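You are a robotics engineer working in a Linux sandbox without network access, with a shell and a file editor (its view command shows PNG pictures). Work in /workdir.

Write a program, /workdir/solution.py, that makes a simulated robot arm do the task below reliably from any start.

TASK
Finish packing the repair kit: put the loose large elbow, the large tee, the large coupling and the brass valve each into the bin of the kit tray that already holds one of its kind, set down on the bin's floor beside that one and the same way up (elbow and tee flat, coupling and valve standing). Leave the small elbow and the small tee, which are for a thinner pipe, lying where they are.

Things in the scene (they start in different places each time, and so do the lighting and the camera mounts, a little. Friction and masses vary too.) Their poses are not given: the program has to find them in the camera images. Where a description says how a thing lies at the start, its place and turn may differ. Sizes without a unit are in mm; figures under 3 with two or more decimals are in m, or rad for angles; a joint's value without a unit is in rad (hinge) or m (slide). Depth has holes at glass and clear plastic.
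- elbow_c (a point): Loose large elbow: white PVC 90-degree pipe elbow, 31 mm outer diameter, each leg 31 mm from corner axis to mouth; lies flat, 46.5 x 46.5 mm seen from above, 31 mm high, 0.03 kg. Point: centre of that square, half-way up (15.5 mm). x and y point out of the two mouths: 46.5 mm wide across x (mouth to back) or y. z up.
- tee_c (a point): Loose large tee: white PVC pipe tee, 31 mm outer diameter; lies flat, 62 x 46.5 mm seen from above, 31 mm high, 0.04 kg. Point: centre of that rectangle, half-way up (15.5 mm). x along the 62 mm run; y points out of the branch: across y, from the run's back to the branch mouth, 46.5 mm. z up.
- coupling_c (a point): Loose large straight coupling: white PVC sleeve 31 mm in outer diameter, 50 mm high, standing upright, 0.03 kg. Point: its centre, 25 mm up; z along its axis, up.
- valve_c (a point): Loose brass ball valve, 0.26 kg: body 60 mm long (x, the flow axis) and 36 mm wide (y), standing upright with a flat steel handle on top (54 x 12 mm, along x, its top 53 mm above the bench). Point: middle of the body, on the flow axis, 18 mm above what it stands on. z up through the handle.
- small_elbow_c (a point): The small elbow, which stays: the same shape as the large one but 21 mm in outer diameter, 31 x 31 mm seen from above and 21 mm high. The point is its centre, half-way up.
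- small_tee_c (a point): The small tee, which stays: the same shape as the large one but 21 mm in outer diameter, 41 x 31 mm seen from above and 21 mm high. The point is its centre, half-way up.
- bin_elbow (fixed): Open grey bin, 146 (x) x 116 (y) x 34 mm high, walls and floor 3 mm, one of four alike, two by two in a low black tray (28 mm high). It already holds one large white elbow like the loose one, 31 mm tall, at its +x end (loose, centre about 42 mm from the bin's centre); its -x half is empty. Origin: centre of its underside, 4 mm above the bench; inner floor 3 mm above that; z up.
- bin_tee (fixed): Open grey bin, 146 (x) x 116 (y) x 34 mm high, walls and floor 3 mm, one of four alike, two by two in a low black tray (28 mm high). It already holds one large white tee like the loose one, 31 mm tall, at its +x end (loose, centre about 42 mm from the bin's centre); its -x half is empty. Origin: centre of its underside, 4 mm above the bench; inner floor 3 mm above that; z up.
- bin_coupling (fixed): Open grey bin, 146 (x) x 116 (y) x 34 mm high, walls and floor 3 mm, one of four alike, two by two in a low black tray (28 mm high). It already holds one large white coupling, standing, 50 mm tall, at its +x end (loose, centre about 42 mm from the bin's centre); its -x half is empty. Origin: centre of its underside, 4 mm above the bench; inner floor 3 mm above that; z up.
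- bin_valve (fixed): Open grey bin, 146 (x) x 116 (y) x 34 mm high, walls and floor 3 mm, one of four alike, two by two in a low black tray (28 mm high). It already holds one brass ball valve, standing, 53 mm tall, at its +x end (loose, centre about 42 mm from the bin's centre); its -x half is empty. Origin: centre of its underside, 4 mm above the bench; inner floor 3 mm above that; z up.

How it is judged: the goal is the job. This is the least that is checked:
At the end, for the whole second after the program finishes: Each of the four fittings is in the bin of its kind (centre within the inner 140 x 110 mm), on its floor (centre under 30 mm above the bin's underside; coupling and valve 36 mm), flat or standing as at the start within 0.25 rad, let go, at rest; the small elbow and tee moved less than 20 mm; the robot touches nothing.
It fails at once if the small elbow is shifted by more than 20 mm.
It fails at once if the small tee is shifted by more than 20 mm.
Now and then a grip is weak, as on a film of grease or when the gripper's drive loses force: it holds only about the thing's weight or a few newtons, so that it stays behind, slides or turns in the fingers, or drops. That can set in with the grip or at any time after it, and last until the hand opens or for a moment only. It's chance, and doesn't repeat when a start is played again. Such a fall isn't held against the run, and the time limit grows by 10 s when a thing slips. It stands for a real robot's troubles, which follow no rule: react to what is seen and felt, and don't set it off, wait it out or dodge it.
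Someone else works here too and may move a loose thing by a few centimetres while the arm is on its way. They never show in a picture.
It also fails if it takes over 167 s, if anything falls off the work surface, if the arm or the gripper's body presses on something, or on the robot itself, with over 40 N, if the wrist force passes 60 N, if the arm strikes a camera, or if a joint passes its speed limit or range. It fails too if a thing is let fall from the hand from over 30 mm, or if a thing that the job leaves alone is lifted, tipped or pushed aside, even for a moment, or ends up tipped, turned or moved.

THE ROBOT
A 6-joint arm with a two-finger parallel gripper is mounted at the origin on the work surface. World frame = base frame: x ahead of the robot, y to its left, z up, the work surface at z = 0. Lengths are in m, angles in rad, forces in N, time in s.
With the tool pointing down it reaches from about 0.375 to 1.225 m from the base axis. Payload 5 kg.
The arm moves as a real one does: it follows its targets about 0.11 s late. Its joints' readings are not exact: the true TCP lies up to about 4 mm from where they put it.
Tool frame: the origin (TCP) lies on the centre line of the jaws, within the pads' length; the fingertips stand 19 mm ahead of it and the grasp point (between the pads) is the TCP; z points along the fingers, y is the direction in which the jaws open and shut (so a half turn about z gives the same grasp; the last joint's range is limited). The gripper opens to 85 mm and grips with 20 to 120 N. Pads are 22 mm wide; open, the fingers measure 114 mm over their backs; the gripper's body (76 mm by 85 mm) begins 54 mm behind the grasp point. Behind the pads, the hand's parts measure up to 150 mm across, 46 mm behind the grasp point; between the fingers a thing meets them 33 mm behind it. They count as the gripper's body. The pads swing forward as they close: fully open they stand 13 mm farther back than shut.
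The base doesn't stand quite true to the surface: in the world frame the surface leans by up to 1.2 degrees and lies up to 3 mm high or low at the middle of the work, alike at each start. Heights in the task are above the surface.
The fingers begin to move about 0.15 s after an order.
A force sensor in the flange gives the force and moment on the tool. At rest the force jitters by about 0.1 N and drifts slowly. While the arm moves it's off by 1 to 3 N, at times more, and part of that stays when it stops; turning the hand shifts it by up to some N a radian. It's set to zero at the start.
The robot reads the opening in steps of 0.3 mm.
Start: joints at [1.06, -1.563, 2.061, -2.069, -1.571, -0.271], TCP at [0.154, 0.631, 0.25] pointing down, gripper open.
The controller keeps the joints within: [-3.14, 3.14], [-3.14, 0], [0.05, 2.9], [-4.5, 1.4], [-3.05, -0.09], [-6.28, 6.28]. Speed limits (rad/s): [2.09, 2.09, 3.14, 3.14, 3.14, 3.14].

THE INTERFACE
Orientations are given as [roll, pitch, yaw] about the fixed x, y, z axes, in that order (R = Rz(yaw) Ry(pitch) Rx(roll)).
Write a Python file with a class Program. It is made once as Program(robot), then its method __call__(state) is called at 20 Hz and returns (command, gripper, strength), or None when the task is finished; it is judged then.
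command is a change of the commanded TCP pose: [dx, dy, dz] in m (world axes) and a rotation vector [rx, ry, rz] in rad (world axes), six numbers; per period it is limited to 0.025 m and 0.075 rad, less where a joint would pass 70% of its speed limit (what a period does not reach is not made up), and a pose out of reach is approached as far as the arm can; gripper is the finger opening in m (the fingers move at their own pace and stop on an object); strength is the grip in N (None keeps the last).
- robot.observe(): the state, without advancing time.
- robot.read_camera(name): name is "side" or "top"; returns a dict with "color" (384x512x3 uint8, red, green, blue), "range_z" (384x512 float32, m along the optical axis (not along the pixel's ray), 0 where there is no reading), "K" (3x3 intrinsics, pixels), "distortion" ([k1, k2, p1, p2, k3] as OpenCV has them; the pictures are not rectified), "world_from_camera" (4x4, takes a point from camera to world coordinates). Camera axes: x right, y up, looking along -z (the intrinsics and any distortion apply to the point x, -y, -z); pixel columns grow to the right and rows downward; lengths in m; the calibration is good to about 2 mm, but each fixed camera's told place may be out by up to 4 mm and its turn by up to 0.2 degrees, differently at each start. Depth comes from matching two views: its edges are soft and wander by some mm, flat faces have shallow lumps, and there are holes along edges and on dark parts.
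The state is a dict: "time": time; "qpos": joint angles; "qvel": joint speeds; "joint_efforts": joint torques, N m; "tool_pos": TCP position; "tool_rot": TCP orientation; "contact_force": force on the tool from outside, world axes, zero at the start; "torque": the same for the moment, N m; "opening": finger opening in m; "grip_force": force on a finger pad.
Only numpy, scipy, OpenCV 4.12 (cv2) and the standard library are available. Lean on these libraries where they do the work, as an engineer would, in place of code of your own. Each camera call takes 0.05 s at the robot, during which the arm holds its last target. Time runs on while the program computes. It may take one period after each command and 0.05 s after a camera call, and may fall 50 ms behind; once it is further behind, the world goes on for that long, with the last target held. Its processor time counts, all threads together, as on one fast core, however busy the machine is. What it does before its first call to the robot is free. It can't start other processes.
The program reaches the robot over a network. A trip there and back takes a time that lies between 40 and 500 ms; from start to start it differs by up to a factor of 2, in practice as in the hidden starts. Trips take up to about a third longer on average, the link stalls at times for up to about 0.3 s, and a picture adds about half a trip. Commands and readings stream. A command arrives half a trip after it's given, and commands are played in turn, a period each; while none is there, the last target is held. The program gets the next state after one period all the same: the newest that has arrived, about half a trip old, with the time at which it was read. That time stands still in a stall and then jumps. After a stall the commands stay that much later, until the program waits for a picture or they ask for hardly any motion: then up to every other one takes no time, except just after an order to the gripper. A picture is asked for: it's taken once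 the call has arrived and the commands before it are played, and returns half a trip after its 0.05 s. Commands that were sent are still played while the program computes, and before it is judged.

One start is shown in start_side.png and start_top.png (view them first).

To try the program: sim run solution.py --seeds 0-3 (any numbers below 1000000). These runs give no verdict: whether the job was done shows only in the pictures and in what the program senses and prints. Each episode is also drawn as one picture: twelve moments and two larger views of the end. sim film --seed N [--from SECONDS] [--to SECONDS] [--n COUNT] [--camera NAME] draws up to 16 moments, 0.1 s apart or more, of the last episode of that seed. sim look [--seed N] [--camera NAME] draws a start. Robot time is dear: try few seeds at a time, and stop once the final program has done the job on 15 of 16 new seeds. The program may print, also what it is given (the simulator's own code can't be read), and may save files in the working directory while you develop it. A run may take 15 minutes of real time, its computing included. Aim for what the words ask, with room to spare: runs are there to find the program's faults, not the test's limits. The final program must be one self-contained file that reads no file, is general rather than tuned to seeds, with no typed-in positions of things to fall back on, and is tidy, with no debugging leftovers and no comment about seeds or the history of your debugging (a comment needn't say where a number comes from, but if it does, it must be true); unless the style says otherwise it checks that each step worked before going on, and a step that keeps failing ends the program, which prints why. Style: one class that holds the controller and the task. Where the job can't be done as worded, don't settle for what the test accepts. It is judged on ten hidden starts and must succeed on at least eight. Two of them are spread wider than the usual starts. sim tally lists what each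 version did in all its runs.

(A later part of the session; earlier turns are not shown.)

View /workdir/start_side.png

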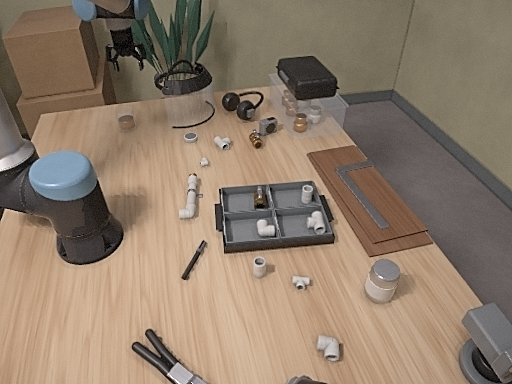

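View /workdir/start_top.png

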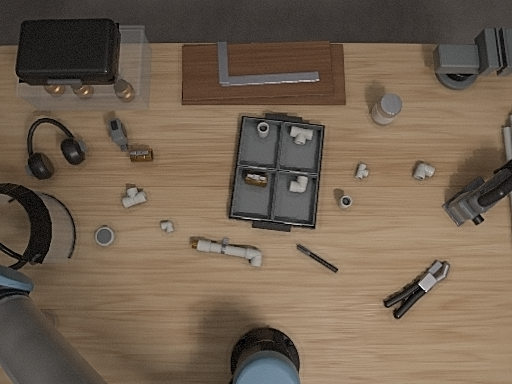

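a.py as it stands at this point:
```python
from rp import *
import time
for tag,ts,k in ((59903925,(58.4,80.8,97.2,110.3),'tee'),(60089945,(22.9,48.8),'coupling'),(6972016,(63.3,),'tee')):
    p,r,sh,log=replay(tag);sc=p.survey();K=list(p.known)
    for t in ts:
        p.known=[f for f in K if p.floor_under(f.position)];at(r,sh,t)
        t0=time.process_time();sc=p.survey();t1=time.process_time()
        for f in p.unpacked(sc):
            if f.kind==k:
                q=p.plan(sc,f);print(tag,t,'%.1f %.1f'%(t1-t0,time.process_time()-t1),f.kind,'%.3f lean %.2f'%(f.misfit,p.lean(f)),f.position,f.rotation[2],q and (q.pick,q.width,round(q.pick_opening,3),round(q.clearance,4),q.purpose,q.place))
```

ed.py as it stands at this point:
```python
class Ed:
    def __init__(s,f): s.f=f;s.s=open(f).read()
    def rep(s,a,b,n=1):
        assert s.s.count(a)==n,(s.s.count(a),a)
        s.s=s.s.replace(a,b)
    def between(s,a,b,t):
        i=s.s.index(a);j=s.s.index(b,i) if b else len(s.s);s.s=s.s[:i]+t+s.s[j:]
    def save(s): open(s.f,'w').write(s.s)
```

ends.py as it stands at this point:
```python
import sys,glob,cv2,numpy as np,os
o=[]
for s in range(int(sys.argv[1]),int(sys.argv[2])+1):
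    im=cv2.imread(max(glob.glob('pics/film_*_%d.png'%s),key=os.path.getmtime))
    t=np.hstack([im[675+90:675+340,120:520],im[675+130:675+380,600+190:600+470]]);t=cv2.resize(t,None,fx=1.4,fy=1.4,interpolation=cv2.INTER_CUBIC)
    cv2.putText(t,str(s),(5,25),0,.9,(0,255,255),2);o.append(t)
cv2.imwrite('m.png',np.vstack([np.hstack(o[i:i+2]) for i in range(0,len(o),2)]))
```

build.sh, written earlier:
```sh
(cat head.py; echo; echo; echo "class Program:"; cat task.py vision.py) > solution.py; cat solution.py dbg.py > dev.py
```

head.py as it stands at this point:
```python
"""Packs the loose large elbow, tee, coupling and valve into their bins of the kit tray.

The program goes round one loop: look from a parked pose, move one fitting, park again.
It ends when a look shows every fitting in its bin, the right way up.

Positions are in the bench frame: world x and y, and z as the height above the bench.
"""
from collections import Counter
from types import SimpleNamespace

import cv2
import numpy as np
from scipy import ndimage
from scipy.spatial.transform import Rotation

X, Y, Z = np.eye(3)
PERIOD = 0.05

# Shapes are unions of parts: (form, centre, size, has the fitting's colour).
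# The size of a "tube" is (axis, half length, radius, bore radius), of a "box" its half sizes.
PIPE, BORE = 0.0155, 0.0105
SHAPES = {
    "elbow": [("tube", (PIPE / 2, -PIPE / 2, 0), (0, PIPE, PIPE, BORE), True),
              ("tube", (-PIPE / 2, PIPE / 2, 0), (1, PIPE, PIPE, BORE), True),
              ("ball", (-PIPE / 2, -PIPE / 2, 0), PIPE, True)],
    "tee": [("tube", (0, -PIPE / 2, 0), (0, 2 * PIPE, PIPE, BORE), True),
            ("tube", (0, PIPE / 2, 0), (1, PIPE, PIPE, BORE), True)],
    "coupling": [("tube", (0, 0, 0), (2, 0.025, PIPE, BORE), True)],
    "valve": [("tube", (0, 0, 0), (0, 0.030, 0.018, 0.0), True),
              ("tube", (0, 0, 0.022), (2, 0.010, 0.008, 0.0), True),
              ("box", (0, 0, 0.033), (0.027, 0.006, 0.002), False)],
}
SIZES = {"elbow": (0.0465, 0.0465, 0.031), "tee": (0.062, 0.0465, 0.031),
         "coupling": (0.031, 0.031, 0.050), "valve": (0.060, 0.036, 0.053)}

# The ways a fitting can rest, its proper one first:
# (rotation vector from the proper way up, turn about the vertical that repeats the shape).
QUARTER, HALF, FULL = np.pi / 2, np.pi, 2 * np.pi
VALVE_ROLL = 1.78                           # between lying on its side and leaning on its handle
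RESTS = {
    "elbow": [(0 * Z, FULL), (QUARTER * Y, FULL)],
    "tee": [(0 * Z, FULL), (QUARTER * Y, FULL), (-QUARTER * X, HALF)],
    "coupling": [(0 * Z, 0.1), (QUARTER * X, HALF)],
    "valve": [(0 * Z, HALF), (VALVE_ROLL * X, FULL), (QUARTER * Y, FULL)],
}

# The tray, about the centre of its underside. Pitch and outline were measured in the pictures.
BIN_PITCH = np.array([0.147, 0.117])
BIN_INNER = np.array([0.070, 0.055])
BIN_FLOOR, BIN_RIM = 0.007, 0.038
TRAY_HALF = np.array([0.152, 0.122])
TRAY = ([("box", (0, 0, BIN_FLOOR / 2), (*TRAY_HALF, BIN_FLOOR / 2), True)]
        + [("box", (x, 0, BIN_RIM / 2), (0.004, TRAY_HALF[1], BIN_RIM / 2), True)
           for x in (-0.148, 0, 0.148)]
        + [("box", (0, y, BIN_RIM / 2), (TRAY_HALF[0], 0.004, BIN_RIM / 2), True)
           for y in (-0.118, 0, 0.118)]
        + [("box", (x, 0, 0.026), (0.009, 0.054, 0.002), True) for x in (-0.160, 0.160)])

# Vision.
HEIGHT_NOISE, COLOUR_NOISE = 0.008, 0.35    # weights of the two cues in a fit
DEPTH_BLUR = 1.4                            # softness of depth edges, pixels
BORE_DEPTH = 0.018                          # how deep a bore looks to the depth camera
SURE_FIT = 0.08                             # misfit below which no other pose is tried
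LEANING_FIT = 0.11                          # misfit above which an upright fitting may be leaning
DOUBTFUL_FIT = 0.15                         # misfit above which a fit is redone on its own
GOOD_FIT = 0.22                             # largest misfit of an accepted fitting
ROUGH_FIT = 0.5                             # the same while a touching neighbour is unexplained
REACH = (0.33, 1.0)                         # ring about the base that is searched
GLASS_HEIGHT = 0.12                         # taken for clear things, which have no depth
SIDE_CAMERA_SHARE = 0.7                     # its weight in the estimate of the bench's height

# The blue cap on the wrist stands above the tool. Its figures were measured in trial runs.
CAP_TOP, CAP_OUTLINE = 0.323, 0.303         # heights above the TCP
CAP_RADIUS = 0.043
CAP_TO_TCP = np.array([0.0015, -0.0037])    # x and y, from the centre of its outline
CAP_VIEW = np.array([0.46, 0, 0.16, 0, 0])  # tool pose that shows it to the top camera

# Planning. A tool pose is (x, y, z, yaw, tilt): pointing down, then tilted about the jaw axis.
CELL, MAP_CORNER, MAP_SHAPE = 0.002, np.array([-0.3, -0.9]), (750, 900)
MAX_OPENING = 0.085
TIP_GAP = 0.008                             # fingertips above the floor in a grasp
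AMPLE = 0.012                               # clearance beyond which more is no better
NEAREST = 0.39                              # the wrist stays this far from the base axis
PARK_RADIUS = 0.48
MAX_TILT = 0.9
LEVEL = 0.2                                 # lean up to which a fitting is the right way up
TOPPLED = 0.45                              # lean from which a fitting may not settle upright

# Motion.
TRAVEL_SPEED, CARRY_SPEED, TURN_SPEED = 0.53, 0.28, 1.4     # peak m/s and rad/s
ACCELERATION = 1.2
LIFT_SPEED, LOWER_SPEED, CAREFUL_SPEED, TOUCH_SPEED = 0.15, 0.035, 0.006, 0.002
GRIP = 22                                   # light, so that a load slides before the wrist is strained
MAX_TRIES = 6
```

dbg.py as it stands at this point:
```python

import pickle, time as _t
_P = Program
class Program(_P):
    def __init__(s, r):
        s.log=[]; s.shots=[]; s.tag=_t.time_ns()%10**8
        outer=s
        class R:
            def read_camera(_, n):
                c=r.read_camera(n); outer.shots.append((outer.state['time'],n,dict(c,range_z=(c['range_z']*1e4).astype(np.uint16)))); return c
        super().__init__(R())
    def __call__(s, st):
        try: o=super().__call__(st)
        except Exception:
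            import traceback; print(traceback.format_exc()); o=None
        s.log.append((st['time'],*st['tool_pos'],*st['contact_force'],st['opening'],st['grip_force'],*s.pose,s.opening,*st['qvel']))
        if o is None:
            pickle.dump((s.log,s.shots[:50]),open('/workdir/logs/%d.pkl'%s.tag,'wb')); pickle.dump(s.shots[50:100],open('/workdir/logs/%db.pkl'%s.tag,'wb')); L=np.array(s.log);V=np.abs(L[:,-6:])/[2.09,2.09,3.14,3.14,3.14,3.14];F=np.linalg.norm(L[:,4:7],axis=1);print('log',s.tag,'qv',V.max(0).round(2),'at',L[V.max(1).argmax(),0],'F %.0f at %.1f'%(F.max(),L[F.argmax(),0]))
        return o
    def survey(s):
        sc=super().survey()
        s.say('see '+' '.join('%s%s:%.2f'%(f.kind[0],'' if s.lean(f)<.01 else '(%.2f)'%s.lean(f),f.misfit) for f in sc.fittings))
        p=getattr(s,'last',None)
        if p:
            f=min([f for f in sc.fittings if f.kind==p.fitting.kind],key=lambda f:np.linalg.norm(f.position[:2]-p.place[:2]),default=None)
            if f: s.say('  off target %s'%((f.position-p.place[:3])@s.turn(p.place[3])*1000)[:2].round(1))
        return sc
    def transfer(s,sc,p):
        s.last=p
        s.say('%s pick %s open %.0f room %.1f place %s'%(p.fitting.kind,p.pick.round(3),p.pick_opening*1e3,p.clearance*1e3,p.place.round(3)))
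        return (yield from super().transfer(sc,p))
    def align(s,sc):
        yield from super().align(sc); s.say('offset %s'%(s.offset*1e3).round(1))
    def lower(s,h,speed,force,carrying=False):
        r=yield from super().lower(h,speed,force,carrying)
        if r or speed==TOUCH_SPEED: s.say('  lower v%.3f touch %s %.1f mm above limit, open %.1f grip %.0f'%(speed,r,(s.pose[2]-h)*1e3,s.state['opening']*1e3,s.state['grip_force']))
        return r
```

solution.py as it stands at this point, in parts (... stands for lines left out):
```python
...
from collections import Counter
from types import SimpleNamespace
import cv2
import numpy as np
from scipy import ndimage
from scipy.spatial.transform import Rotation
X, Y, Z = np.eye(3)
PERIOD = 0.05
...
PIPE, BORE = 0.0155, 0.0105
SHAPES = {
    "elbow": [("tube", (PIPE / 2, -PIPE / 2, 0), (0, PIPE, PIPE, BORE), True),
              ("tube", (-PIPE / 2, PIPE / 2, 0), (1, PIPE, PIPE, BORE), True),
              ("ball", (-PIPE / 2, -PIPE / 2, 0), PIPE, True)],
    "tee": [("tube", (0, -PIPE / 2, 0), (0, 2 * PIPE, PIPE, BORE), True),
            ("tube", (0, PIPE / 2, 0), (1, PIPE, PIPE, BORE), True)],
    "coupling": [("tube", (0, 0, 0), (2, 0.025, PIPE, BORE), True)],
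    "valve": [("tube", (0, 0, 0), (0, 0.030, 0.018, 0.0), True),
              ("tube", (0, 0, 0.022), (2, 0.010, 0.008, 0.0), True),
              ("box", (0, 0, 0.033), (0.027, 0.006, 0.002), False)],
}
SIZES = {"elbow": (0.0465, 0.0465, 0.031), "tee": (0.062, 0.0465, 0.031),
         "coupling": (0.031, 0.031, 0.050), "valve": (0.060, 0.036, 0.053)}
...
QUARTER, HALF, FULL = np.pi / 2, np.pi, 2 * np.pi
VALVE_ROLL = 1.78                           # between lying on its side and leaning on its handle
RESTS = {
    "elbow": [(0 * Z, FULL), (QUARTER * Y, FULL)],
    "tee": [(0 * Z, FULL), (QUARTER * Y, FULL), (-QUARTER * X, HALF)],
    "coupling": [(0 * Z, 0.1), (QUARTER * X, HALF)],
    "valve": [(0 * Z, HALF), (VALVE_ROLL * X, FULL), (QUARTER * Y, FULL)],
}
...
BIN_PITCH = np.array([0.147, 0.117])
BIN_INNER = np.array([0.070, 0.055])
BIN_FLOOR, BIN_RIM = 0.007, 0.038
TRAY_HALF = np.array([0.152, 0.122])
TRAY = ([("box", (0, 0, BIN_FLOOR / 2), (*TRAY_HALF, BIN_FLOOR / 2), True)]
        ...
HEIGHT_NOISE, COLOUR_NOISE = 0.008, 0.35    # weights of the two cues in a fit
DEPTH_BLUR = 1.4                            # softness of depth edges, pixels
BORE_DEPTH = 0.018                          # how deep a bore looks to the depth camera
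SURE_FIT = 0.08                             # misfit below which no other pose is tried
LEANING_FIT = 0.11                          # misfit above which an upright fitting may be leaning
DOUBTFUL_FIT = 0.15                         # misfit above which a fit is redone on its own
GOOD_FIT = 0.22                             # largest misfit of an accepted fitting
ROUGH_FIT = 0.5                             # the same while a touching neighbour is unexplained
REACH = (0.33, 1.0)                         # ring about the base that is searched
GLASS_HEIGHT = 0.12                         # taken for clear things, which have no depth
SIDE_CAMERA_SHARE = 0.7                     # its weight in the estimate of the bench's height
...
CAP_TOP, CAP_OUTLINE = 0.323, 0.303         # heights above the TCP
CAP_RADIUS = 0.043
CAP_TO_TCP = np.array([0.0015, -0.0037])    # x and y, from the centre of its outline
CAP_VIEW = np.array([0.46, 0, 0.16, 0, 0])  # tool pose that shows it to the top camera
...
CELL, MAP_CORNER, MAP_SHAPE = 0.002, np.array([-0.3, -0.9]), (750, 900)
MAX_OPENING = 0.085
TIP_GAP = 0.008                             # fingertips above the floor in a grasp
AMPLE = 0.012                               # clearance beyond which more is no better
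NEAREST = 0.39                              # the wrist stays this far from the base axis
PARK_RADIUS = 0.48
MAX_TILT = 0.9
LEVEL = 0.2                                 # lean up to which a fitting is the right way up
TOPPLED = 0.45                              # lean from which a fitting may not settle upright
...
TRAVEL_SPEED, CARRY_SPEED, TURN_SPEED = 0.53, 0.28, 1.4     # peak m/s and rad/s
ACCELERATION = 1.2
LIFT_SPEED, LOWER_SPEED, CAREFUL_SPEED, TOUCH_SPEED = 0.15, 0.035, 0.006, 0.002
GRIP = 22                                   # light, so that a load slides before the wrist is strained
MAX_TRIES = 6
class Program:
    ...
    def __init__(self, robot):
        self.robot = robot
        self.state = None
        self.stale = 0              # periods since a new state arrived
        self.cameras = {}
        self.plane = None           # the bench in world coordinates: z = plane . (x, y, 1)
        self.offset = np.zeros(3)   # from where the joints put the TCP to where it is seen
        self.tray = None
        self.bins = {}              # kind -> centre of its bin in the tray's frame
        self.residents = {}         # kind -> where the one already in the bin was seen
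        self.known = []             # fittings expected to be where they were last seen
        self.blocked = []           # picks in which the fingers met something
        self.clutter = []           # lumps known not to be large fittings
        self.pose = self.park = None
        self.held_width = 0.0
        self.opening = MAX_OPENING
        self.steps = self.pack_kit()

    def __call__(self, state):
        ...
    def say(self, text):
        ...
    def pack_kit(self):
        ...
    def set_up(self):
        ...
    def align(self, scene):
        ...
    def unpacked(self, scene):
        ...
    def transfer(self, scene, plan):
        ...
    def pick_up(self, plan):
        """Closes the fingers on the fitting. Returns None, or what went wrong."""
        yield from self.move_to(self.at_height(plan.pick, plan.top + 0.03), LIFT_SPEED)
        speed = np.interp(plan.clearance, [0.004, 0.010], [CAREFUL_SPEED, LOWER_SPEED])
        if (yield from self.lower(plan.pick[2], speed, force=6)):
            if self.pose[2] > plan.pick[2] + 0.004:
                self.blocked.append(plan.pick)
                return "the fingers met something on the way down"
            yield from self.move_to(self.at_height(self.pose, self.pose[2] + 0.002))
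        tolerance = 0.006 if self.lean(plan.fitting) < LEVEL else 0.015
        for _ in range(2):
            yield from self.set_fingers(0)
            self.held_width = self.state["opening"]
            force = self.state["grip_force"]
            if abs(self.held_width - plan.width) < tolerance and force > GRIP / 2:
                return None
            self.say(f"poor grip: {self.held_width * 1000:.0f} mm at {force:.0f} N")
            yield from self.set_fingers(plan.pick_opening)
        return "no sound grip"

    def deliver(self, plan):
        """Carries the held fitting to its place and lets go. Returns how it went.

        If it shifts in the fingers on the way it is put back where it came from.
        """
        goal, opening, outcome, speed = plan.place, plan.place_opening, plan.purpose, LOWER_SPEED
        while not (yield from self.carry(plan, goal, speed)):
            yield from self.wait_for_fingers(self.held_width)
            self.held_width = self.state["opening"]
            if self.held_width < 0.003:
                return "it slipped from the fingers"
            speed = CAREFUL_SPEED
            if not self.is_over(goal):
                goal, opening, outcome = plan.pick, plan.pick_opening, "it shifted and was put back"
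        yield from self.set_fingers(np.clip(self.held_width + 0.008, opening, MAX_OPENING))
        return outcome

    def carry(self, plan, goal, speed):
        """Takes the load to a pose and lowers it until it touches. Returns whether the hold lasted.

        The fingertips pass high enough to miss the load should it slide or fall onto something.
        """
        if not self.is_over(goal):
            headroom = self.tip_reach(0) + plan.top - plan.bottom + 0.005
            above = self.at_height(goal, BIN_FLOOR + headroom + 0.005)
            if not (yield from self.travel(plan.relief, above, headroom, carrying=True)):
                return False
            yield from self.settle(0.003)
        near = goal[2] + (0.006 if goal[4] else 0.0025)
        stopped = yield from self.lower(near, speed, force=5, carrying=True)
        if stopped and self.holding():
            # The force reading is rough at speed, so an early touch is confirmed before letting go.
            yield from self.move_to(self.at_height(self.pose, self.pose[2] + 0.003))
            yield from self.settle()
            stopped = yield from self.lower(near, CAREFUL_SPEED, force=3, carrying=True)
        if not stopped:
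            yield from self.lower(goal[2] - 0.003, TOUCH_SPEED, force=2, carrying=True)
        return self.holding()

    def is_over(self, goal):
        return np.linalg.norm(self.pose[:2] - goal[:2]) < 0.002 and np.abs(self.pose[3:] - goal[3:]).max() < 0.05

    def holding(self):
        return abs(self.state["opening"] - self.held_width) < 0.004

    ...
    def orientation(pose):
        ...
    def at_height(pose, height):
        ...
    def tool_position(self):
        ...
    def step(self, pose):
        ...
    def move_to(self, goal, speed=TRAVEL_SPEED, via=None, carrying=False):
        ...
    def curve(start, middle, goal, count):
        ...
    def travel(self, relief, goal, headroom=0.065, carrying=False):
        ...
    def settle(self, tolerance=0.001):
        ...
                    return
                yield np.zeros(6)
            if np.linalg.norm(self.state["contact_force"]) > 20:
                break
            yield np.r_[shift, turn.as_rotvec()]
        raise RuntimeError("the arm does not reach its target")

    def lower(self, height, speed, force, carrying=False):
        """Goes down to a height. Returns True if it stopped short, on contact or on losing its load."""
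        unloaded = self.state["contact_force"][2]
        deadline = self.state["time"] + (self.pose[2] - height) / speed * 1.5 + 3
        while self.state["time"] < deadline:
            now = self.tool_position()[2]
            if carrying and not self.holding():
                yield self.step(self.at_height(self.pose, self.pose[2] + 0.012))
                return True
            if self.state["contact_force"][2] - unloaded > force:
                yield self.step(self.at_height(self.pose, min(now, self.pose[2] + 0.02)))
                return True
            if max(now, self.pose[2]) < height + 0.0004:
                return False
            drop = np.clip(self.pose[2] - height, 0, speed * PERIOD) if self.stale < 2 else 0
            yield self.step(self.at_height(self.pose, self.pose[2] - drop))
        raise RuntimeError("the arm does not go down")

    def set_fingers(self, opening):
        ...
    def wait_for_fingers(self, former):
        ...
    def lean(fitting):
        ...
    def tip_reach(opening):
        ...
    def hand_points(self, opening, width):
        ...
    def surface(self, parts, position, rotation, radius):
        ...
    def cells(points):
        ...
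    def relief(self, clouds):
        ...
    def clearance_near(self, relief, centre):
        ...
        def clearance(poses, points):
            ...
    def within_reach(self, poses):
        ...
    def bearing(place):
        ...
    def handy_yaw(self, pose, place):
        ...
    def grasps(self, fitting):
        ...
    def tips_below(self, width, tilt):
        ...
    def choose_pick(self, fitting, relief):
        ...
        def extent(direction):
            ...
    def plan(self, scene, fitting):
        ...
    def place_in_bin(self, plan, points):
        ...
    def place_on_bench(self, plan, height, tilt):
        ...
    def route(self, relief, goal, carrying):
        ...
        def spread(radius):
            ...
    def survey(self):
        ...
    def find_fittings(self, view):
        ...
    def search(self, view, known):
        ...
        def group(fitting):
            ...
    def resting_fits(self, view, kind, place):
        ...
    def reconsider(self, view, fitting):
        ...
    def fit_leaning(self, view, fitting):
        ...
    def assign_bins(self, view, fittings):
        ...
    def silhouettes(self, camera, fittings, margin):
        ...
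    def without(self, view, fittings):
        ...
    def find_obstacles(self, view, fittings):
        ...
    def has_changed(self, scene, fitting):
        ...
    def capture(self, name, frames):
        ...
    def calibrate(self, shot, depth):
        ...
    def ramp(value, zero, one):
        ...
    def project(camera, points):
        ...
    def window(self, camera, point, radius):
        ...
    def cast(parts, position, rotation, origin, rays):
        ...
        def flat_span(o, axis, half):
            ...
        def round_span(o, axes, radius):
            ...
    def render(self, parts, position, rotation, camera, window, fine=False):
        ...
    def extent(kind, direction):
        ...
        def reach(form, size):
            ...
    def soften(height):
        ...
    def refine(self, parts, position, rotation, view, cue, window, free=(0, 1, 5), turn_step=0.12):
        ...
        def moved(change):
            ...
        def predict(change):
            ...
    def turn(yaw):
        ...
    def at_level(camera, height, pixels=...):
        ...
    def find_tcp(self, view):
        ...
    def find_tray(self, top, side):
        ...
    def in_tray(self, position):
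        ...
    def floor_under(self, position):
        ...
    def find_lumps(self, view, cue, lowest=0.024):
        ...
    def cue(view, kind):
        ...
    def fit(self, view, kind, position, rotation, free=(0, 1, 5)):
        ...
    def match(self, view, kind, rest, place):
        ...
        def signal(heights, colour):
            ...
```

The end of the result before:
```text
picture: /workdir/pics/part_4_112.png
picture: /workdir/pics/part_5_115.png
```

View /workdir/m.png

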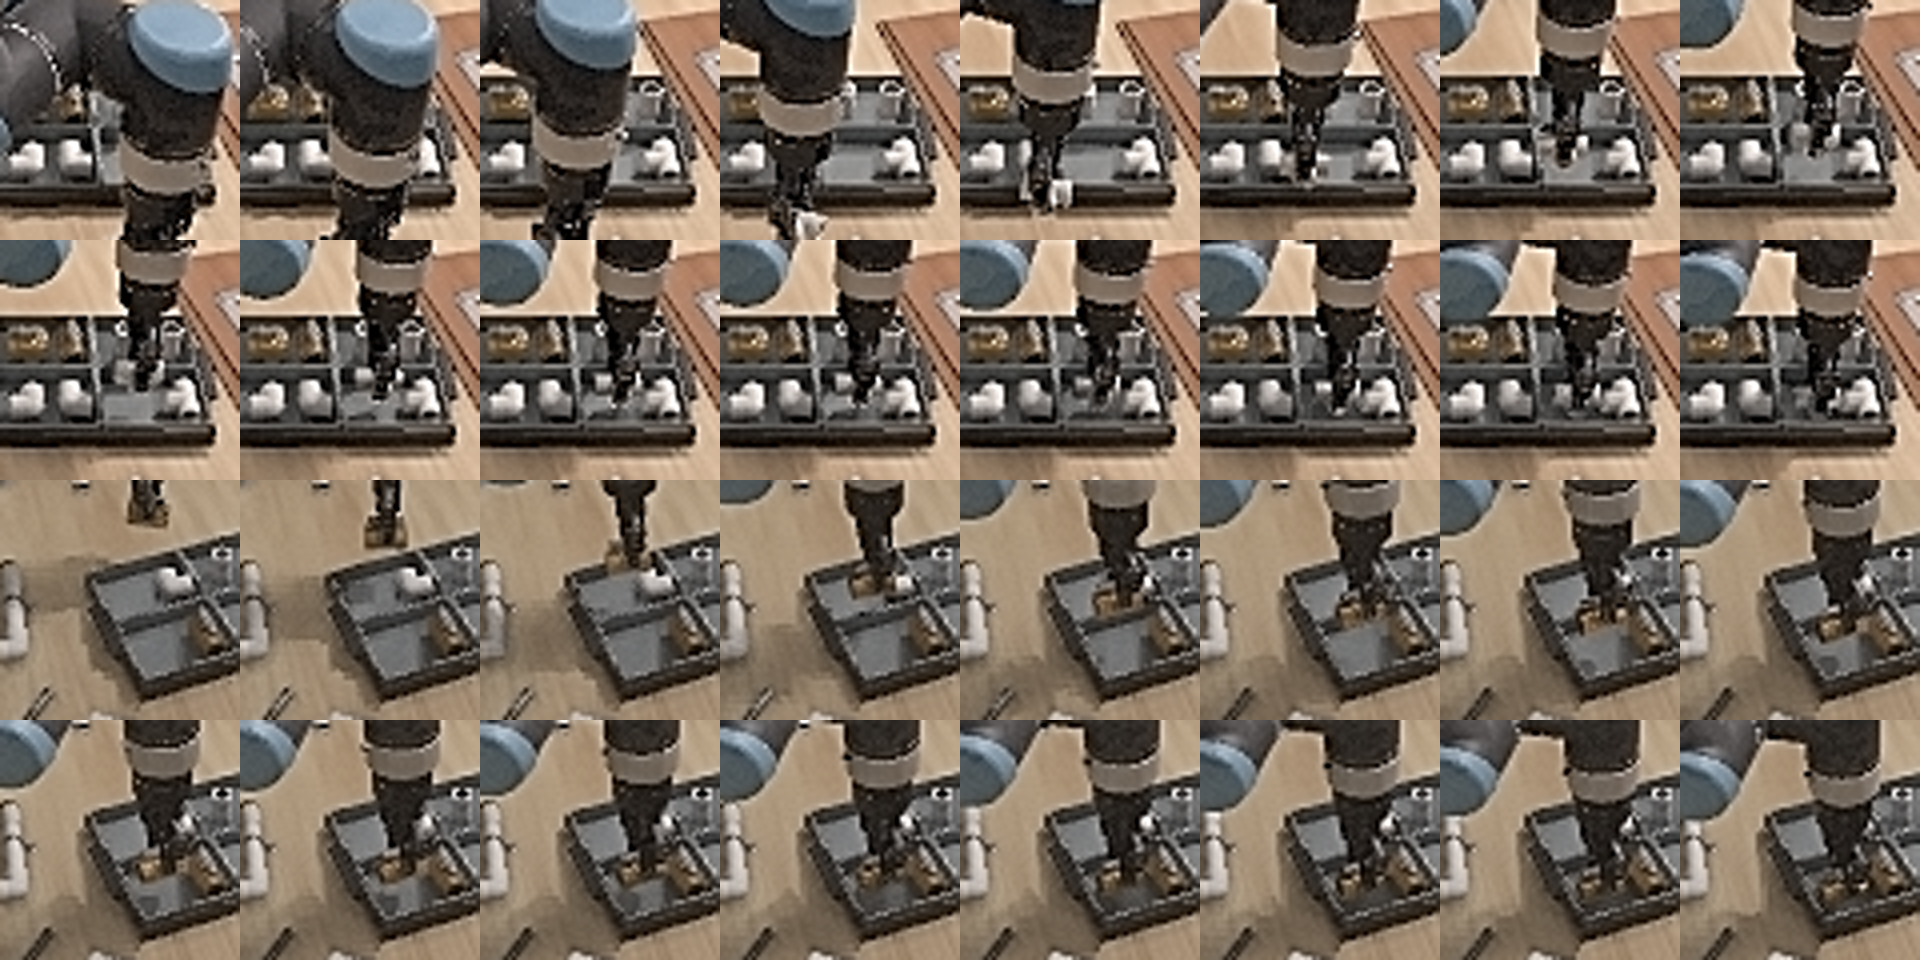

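```bash
cd /workdir; cat > push.py <<'E'

_D = Program
class Program(_P):
    def pack_kit(s):
        s.set_up(); yield from s.move_to(s.park); sc=s.survey(); yield from s.align(sc)
        for f in s.unpacked(sc):
            p=s.plan(sc,f)
            if f.kind=='elbow': continue
            for up in ((.014,) if f.kind=='coupling' else (.005,.012)):
                s.opening=p.pick_opening
                yield from s.travel(sc.relief,s.at_height(p.pick,p.top+.03)) if not s.is_over(p.pick) else ()
                yield from s.move_to(s.at_height(p.pick,p.pick[2]+up),.04); yield from s.settle()
                f0=s.state['contact_force'][2]; yield from s.set_fingers(0); L=[]; z0=s.pose[2]
                while s.pose[2]>z0-.005 and s.state['contact_force'][2]-f0<36:
                    L.append((s.state['contact_force'][2]-f0,s.state['opening']*1e3,s.state['grip_force'])); yield s.step(s.at_height(s.pose,s.pose[2]-.0001))
                print(f.kind,up,'r %.2f'%np.hypot(*s.pose[:2]),' '.join('%.0f/%.1f/%.0f'%l for l in L[::5]+L[-1:]))
                yield s.step(s.at_height(s.pose,s.pose[2]+.002)); yield from s.set_fingers(p.pick_opening)
            yield from s.move_to(s.at_height(s.pose,.11),.15)
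E
cat dev.py push.py > dev4.py; sim run dev4.py --seeds 112-112;  sim run dev4.py --seeds 115-115
```

```text
seed 112: ran (42.61 s, 1.83 s of it while the program computed)
  peaks (forces smoothed over 0.04 s; joint_speed as a share of its limit): {'wrist_N': 54.1, 'joint_speed': 0.58}
  printed:
    valve 0.005 r 0.51 7/35.1/23 7/35.1/23 19/35.1/24 29/35.1/25 29/35.1/25
    valve 0.012 r 0.51 7/34.0/21 7/34.0/22 18/34.0/23 28/34.0/25 34/34.0/26
    coupling 0.014 r 0.62 2/30.2/22 4/30.2/22 13/30.2/23 23/30.5/24 33/30.5/25 35/30.5/25
    tee 0.005 r 0.63 3/46.0/22 3/46.0/22 12/46.0/23 23/46.0/24 34/46.0/26 36/46.0/26
    tee 0.012 r 0.63 4/44.9/21 6/44.9/22 14/44.9/23 24/44.9/24 31/44.9/25 33/44.9/26
seed 112 drawn, picture: /workdir/pics/film_63_112.png
1 run
seed 115: ran (43.42 s, 1.81 s of it while the program computed)
  peaks (forces smoothed over 0.04 s; joint_speed as a share of its limit): {'wrist_N': 57.78, 'joint_speed': 0.57}
  printed:
    valve 0.005 r 0.66 3/35.1/25 3/35.1/25 11/35.1/25 19/35.1/26 29/35.1/27 35/35.1/28 35/35.1/28
    valve 0.012 r 0.66 5/34.5/22 5/34.5/22 13/34.5/23 20/34.5/23 27/34.5/24 34/34.5/25
    tee 0.005 r 0.44 6/46.0/22 -0/46.2/3 -0/46.2/3 13/45.7/24 29/45.7/25 34/45.7/26
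    tee 0.012 r 0.44 7/45.4/21 8/45.4/21 19/45.4/23 31/45.4/25 36/45.4/25
    coupling 0.014 r 0.54 3/30.5/22 3/30.5/22 17/30.5/23 29/30.5/24 29/30.5/24
seed 115 drawn, picture: /workdir/pics/film_64_115.png
1 run
```

```bash
cd /workdir; cat > a.py <<'E'
import pickle,glob,numpy as np
from scipy import ndimage
R=[]
for f in sorted(glob.glob('logs/*[0-9].pkl')):
    if 'cal' in f: continue
    L=np.array(pickle.load(open(f,'rb'))[0]);held=(L[:,14]==0)&(L[:,7]>.01)&(L[:,8]>0)
    l,n=ndimage.label(held)
    for k in range(1,n+1):
        S=L[l==k]
        if len(S)<40: continue
        S=S[5:-12];R.append((round(S[:,8].min()/np.median(S[:6,8]),2),round(np.abs(S[:,7]-S[0,7]).max()*1e3,1),round(S[:,8].min()),f[5:-4],round(S[0,0])))
R.sort();print(len(R));print(*[tuple(map(str,r)) for r in R[:16]],sep='\n');print(np.unique([r[1] for r in R],return_counts=True))
E
python3 a.py
```

```text
73
('0.14', '0.5', '3', '95234428', '42')
('0.36', '1.1', '1', '6972016', '58')
('0.54', '0.3', '14', '85196384', '14')
('0.97', '0.0', '22', '41714120', '17')
('0.97', '0.0', '22', '773476', '118')
('0.97', '0.0', '23', '31946600', '18')
('0.98', '0.0', '23', '56386279', '81')
('0.98', '0.0', '23', '59903925', '53')
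('0.98', '0.0', '23', '7156542', '16')
('0.98', '0.0', '24', '56386279', '17')
('0.98', '0.0', '24', '79213343', '16')
('0.99', '0.0', '22', '41714120', '76')
('0.99', '0.0', '23', '79213343', '56')
('0.99', '0.0', '24', '31946600', '62')
('0.99', '0.0', '24', '61692432', '32')
('0.99', '0.0', '24', '6972016', '32')
(array([0. , 0.3, 0.5, 0.8, 1.1]), array([63,  6,  2,  1,  1]))
```

```bash
cd /workdir; python3 - <<'E'
from ed import Ed
e=Ed('head.py')
e.between("LIFT_SPEED,","MAX_TRIES",'''LIFT_SPEED, LOWER_SPEED = 0.15, 0.035
CAREFUL_SPEED, TOUCH_SPEED = 0.003, 0.002   # contact is stiff and is felt late, so it is met slowly
GRIP, SOUND_GRIP = 22, 20                   # ordered, and the least that a sound grip reads
UNSEEN_SLIDE = 0.013                        # slide of a round part that leaves the opening as it was
''')
e.save()
e=Ed('task.py')
e.rep("        self.held_width = 0.0\n","        self.held_width = 0.0\n        self.weakened = False       # whether the present grip has faltered at any time\n")
e.rep("        try:\n            command","        self.weakened |= state[\"grip_force\"] < SOUND_GRIP or abs(state[\"opening\"] - self.held_width) > 0.00045\n        try:\n            command")
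e.rep("speed = np.interp(plan.clearance, [0.004, 0.010], [CAREFUL_SPEED, LOWER_SPEED])","speed = LOWER_SPEED if plan.clearance > 0.005 else CAREFUL_SPEED")
e.rep("force > GRIP / 2:\n","force > SOUND_GRIP:\n                self.weakened = False\n")
e.rep("goal, opening, outcome, speed = plan.place, plan.place_opening, plan.purpose, LOWER_SPEED","goal, opening, outcome = plan.place, plan.place_opening, plan.purpose")
e.rep("self.carry(plan, goal, speed)","self.carry(plan, goal)")
e.rep("            speed = CAREFUL_SPEED\n","")
e.rep("def carry(self, plan, goal, speed)","def carry(self, plan, goal)")
e.rep("""MAX_OPENING))
        return outcome""","""MAX_OPENING))
        return outcome""")
e.between("        near = goal[2] +","    def is_over",'''        yield from self.set_down(goal[2], plan.top - plan.bottom - TIP_GAP + 0.003)
        return self.holding()

    def set_down(self, height, longest_slide):
        """Lowers the load until it touches, slowly from wherever it could touch had it slid."""
        if self.weakened:
            self.say("the grip faltered, lowering slowly")
        slide = longest_slide if self.weakened else UNSEEN_SLIDE
        trusted = not self.weakened
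        if (yield from self.lower(height + slide, LOWER_SPEED, force=5,
                                  stop=lambda: self.weakened if trusted else not self.holding())):
            yield from self.move_to(self.at_height(self.pose, self.pose[2] + 0.003))
            yield from self.settle()
        for above, speed in ((0.002, CAREFUL_SPEED), (-0.003, TOUCH_SPEED)):
            if (yield from self.lower(height + above, speed, force=2.5, stop=lambda: not self.holding())):
                return

''')
e.rep("def lower(self, height, speed, force, carrying=False):","def lower(self, height, speed, force, stop=lambda: False):")
e.rep('''Returns True if it stopped short, on contact or on losing its load."""''','''Returns True if it stopped short, on contact or when told to."""''')
e.rep("if carrying and not self.holding():\n                yield self.step(self.at_height(self.pose, self.pose[2] + 0.012))","if stop():\n                yield self.step(self.at_height(self.pose, min(now + 0.002, self.pose[2] + 0.02)))")
e.rep("deadline = self.state[\"time\"] + (self.pose[2] - height) / speed * 1.5 + 3","deadline = self.state[\"time\"] + abs(self.pose[2] - height) / speed * 1.5 + 3")
e.save()
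e=Ed('dbg.py');e.rep("carrying=False):","**k):");e.rep("force,carrying)","force,**k)");e.save()
E
sh build.sh; cat > slid.py <<'E'

_D = Program
class Program(_D):
    def pick_up(s,p):
        up={'valve':.016,'tee':.010,'coupling':.025,'elbow':.009}[p.fitting.kind]
        z=p.pick[2]; p.pick[2]-=0; true_top=p.top
        p.pick=p.pick.copy(); p.pick[2]+=0
        # grip lower on the part's scale: tell the placer a height that is too low by `up`
        p.place[2]-=up
        r=yield from super().pick_up(p)
        if p.fitting.kind in ('valve','coupling'): s.weakened=True
        return r
E
cat dev.py slid.py > dev5.py; sim run dev5.py --seeds 115-115 | grep -v "see \|off target"
```

```text
seed 115: ran (113.09 s, 3.46 s of it while the program computed)
  peaks (forces smoothed over 0.04 s; joint_speed as a share of its limit): {'wrist_N': 21.07, 'joint_speed': 0.58}
  printed:
    [ 11.1 s] offset [-1.1 -5.1  1.7]
    [ 11.1 s] coupling pick [0.391 0.379 0.026 2.094 0.   ] open 60 room 14.5 place [0.623 0.068 0.033 3.28  0.   ]
    [ 19.0 s] poor grip: 31 mm at 11 N
    [ 24.6 s] the grip faltered, lowering slowly
    [ 33.2 s]   lower v0.003 touch True 23.0 mm above limit, open 30.5 grip 22
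    [ 34.8 s] coupling: set down in its bin
    [ 37.0 s] elbow pick [ 0.486 -0.368  0.024  0.939  0.   ] open 76 room 14.5 place [0.478 0.047 0.031 0.139 0.   ]
    [ 55.6 s]   lower v0.003 touch True 7.2 mm above limit, open 45.7 grip 24
    [ 57.2 s] elbow: set down in its bin
    [ 59.1 s] valve pick [ 0.621  0.219  0.027 -1.119  0.   ] open 65 room 14.5 place [ 0.494 -0.069  0.034  0.139  0.   ]
    [ 71.7 s] the grip faltered, lowering slowly
    [ 83.8 s]   lower v0.003 touch True 14.1 mm above limit, open 35.4 grip 23
    [ 85.5 s] valve: set down in its bin
    [ 87.8 s] tee pick [ 0.397 -0.191  0.024 -0.512  0.   ] open 73 room 13.0 place [ 0.64  -0.048  0.031  0.139  0.   ]
    [104.8 s]   lower v0.003 touch True 8.2 mm above limit, open 46.0 grip 23
    [106.4 s] tee: set down in its bin
    [109.2 s] all four fittings are in their bins
    log 21127165 qv [0.58 0.31 0.13 0.15 0.   0.48] at 8.6083 F 23 at 55.8
seed 115 drawn, picture: /workdir/pics/film_65_115.png
1 run
```

```bash
cd /workdir; sim run solution.py --seeds 200-207 | grep -v "drawn\|printed"; python3 ends.py 200 207
```

View /workdir/m.png

```text
seed 200: ran (112.32 s, 3.2 s of it while the program computed)
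  peaks (forces smoothed over 0.04 s; joint_speed as a share of its limit): {'wrist_N': 18.06, 'joint_speed': 0.58}
    [ 29.5 s] coupling: set down in its bin
    [ 55.4 s] tee: set down in its bin
    [ 80.7 s] elbow: set down in its bin
    [107.0 s] valve: set down in its bin
    [109.3 s] all four fittings are in their bins
seed 201: ran (112.5 s, 3.58 s of it while the program computed)
  peaks (forces smoothed over 0.04 s; joint_speed as a share of its limit): {'wrist_N': 15.02, 'joint_speed': 0.58}
    [ 29.7 s] valve: set down in its bin
    [ 55.0 s] elbow: set down in its bin
    [ 80.9 s] tee: set down in its bin
    [107.1 s] coupling: set down in its bin
    [109.0 s] all four fittings are in their bins
seed 202: ran (97.43 s, 3.31 s of it while the program computed)
  peaks (forces smoothed over 0.04 s; joint_speed as a share of its limit): {'wrist_N': 14.02, 'joint_speed': 0.58}
    [ 27.1 s] coupling: set down in its bin
    [ 48.9 s] elbow: set down in its bin
    [ 69.3 s] valve: set down in its bin
    [ 92.4 s] tee: set down in its bin
    [ 94.6 s] all four fittings are in their bins
seed 203: ran (126.44 s, 3.7 s of it while the program computed)
  peaks (forces smoothed over 0.04 s; joint_speed as a share of its limit): {'wrist_N': 16.79, 'joint_speed': 0.58}; upsets: ['elbow was moved 23 mm at 14.2 s']
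    [ 14.6 s] valve: it or a neighbour was moved
    [ 32.3 s] the grip faltered, lowering slowly
    [ 44.9 s] tee: set down in its bin
    [ 70.1 s] coupling: set down in its bin
    [ 95.5 s] valve: set down in its bin
    [120.8 s] elbow: set down in its bin
    [122.8 s] all four fittings are in their bins
seed 204: ran (147.15 s, 4.17 s of it while the program computed)
  peaks (forces smoothed over 0.04 s; joint_speed as a share of its limit): {'wrist_N': 15.73, 'joint_speed': 0.58}
    [ 16.7 s] elbow: it slipped from the fingers
    [ 42.4 s] valve: set down in its bin
    [ 63.9 s] tee: set down in its bin
    [ 88.6 s] elbow: set down in its bin
    [103.5 s] coupling: the fingers met something on the way down
    [117.1 s] coupling: the fingers met something on the way down
    [141.8 s] coupling: set down in its bin
    [144.2 s] all four fittings are in their bins
seed 205: ran (118.67 s, 3.3 s of it while the program computed)
  peaks (forces smoothed over 0.04 s; joint_speed as a share of its limit): {'wrist_N': 11.46, 'joint_speed': 0.59}; upsets: ['elbow was moved 21 mm at 11.5 s']
    [ 12.1 s] tee: it or a neighbour was moved
    [ 38.1 s] elbow: set down in its bin
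    [ 65.1 s] coupling: set down in its bin
    [ 88.8 s] valve: set down in its bin
    [113.4 s] tee: set down in its bin
    [115.3 s] all four fittings are in their bins
seed 206: ran (106.72 s, 3.16 s of it while the program computed)
  peaks (forces smoothed over 0.04 s; joint_speed as a share of its limit): {'wrist_N': 11.28, 'joint_speed': 0.58}; upsets: ['elbow was moved 22 mm at 11.0 s']
    [ 27.3 s] coupling: set down in its bin
    [ 41.5 s] the grip faltered, lowering slowly
    [ 54.5 s] elbow: set down in its bin
    [ 78.6 s] valve: set down in its bin
    [101.6 s] tee: set down in its bin
    [103.9 s] all four fittings are in their bins
seed 207: ran (152.85 s, 4.6 s of it while the program computed)
  peaks (forces smoothed over 0.04 s; joint_speed as a share of its limit): {'wrist_N': 18.06, 'joint_speed': 0.6}; upsets: ['elbow was moved 16 mm at 8.6 s']
    [ 12.6 s] elbow: it or a neighbour was moved
    [ 27.4 s] valve: it slipped from the fingers
    [ 48.5 s] tee: set down in its bin
    [ 71.8 s] valve: set down in its bin
    [ 94.2 s] elbow: set down in its bin
    [131.2 s] the grip faltered, lowering slowly
    [147.1 s] coupling: set down in its bin
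    [149.5 s] all four fittings are in their bins
8 run
```

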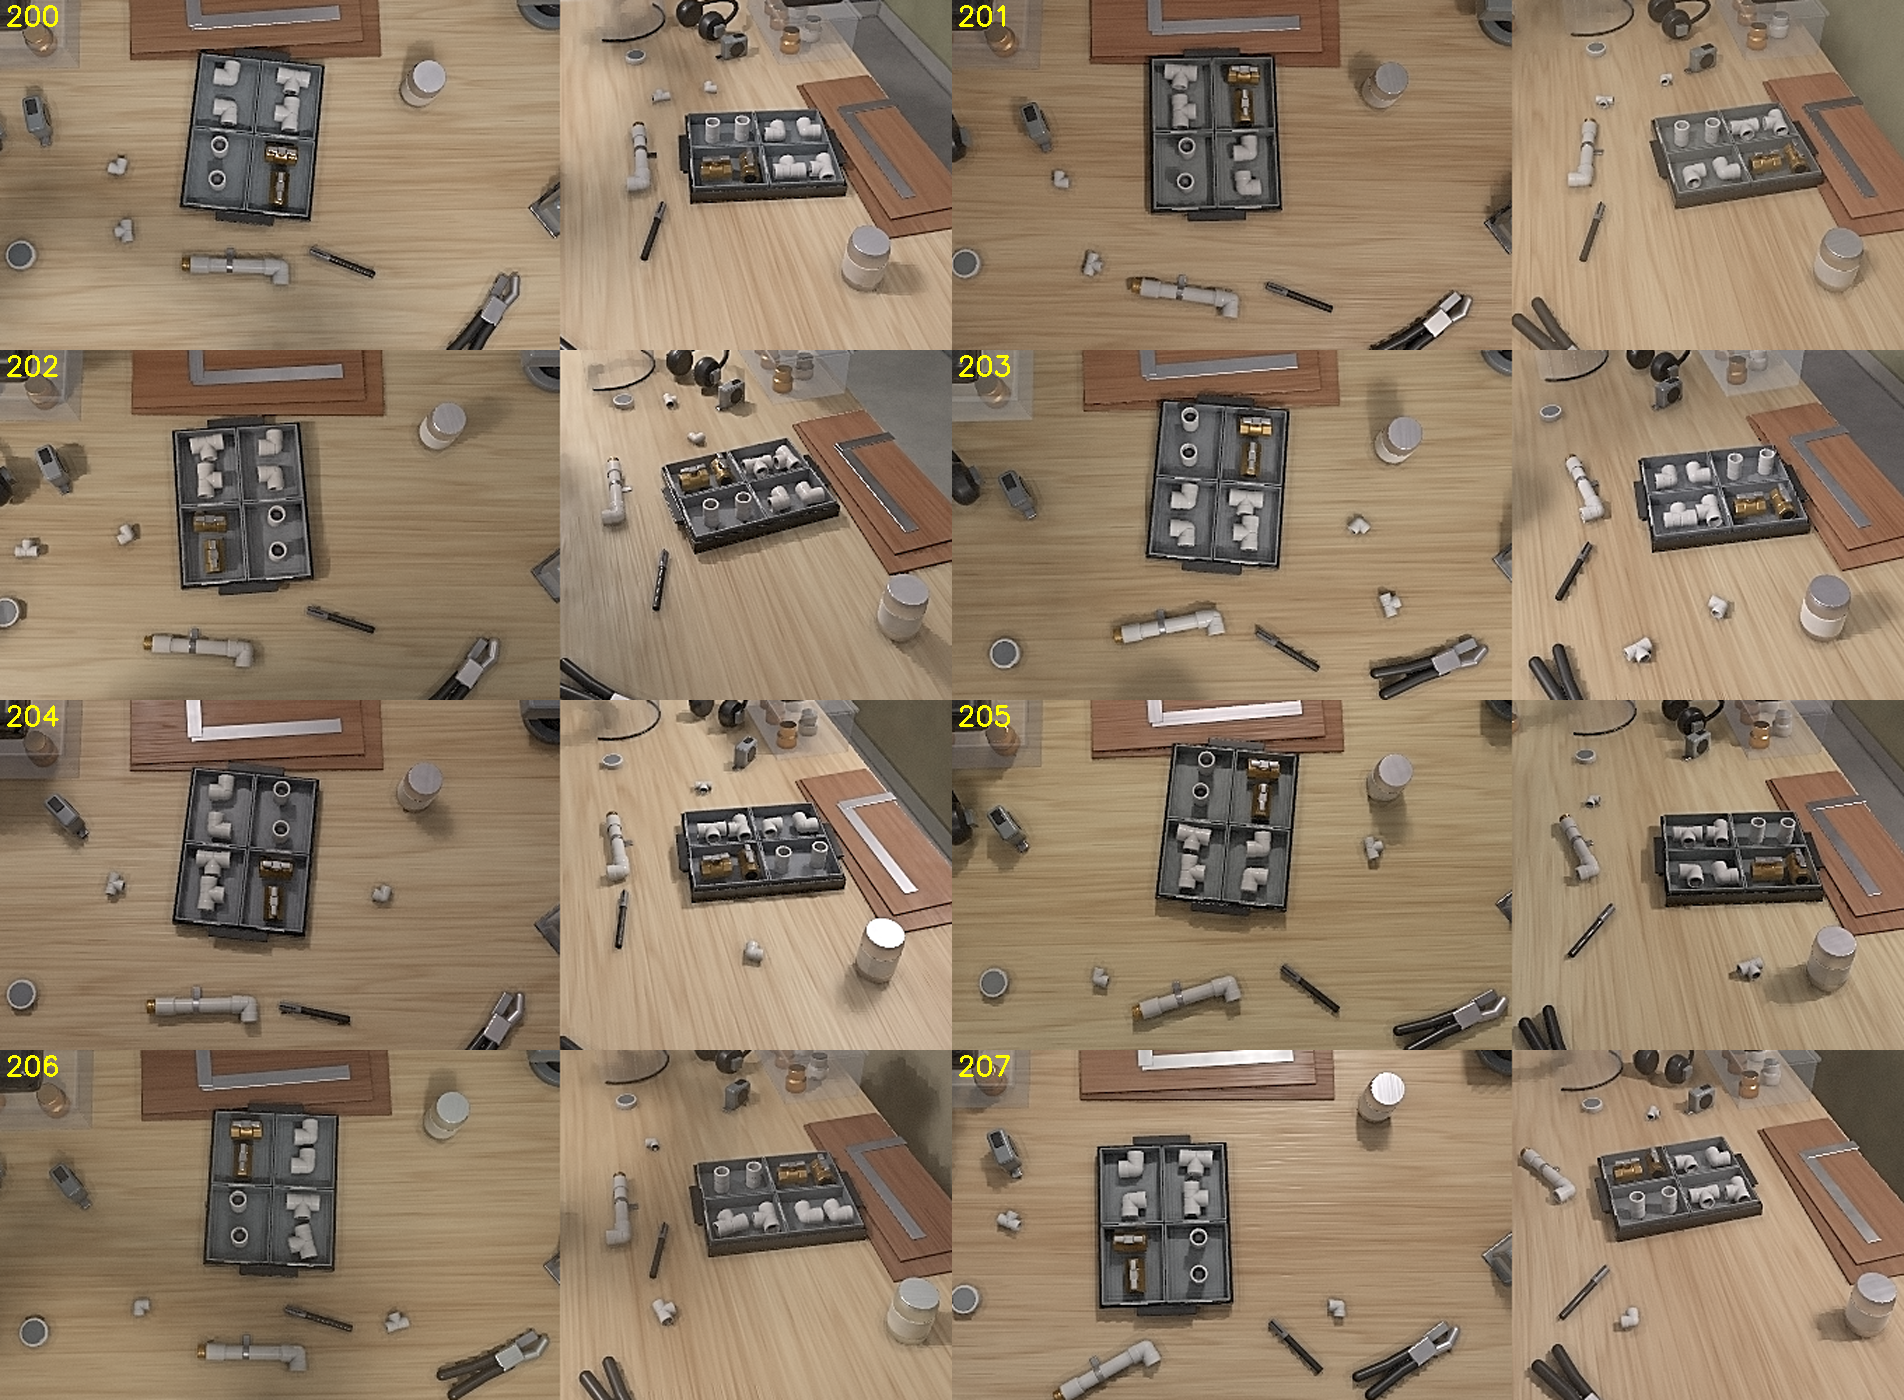

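```bash
cd /workdir; sim film --seed 204 --from 92 --to 128 --n 16; sim film --seed 207 --from 96 --to 130 --n 12; sim look --seed 204 --camera top; sim look --seed 207 --camera top; sim tally | tail -1; python3 - <<'E'
import cv2,glob,numpy as np,os
g=lambda p:sorted(glob.glob(p),key=os.path.getmtime)
a=[cv2.imread(f) for f in g('pics/look_*')[-2:]];print([x.shape for x in a])
cv2.imwrite('m.png',np.hstack([cv2.resize(x,(960,720),interpolation=cv2.INTER_CUBIC) for x in a]))
cv2.imwrite('side.png',cv2.imread(g('pics/part_*_204.png')[-1]))
E
```

View /workdir/m.png

View /workdir/side.png

```text
picture: /workdir/pics/part_6_204.png
picture: /workdir/pics/part_7_207.png
picture: /workdir/pics/look_2.png
picture: /workdir/pics/look_3.png
version 15, solution.py as it stands: 8 runs, on seeds 200-207; peak wrist force 18 N, highest fall 0 mm, largest shift of a thing to be left alone 0 mm
[(384, 512, 3), (384, 512, 3)]
```

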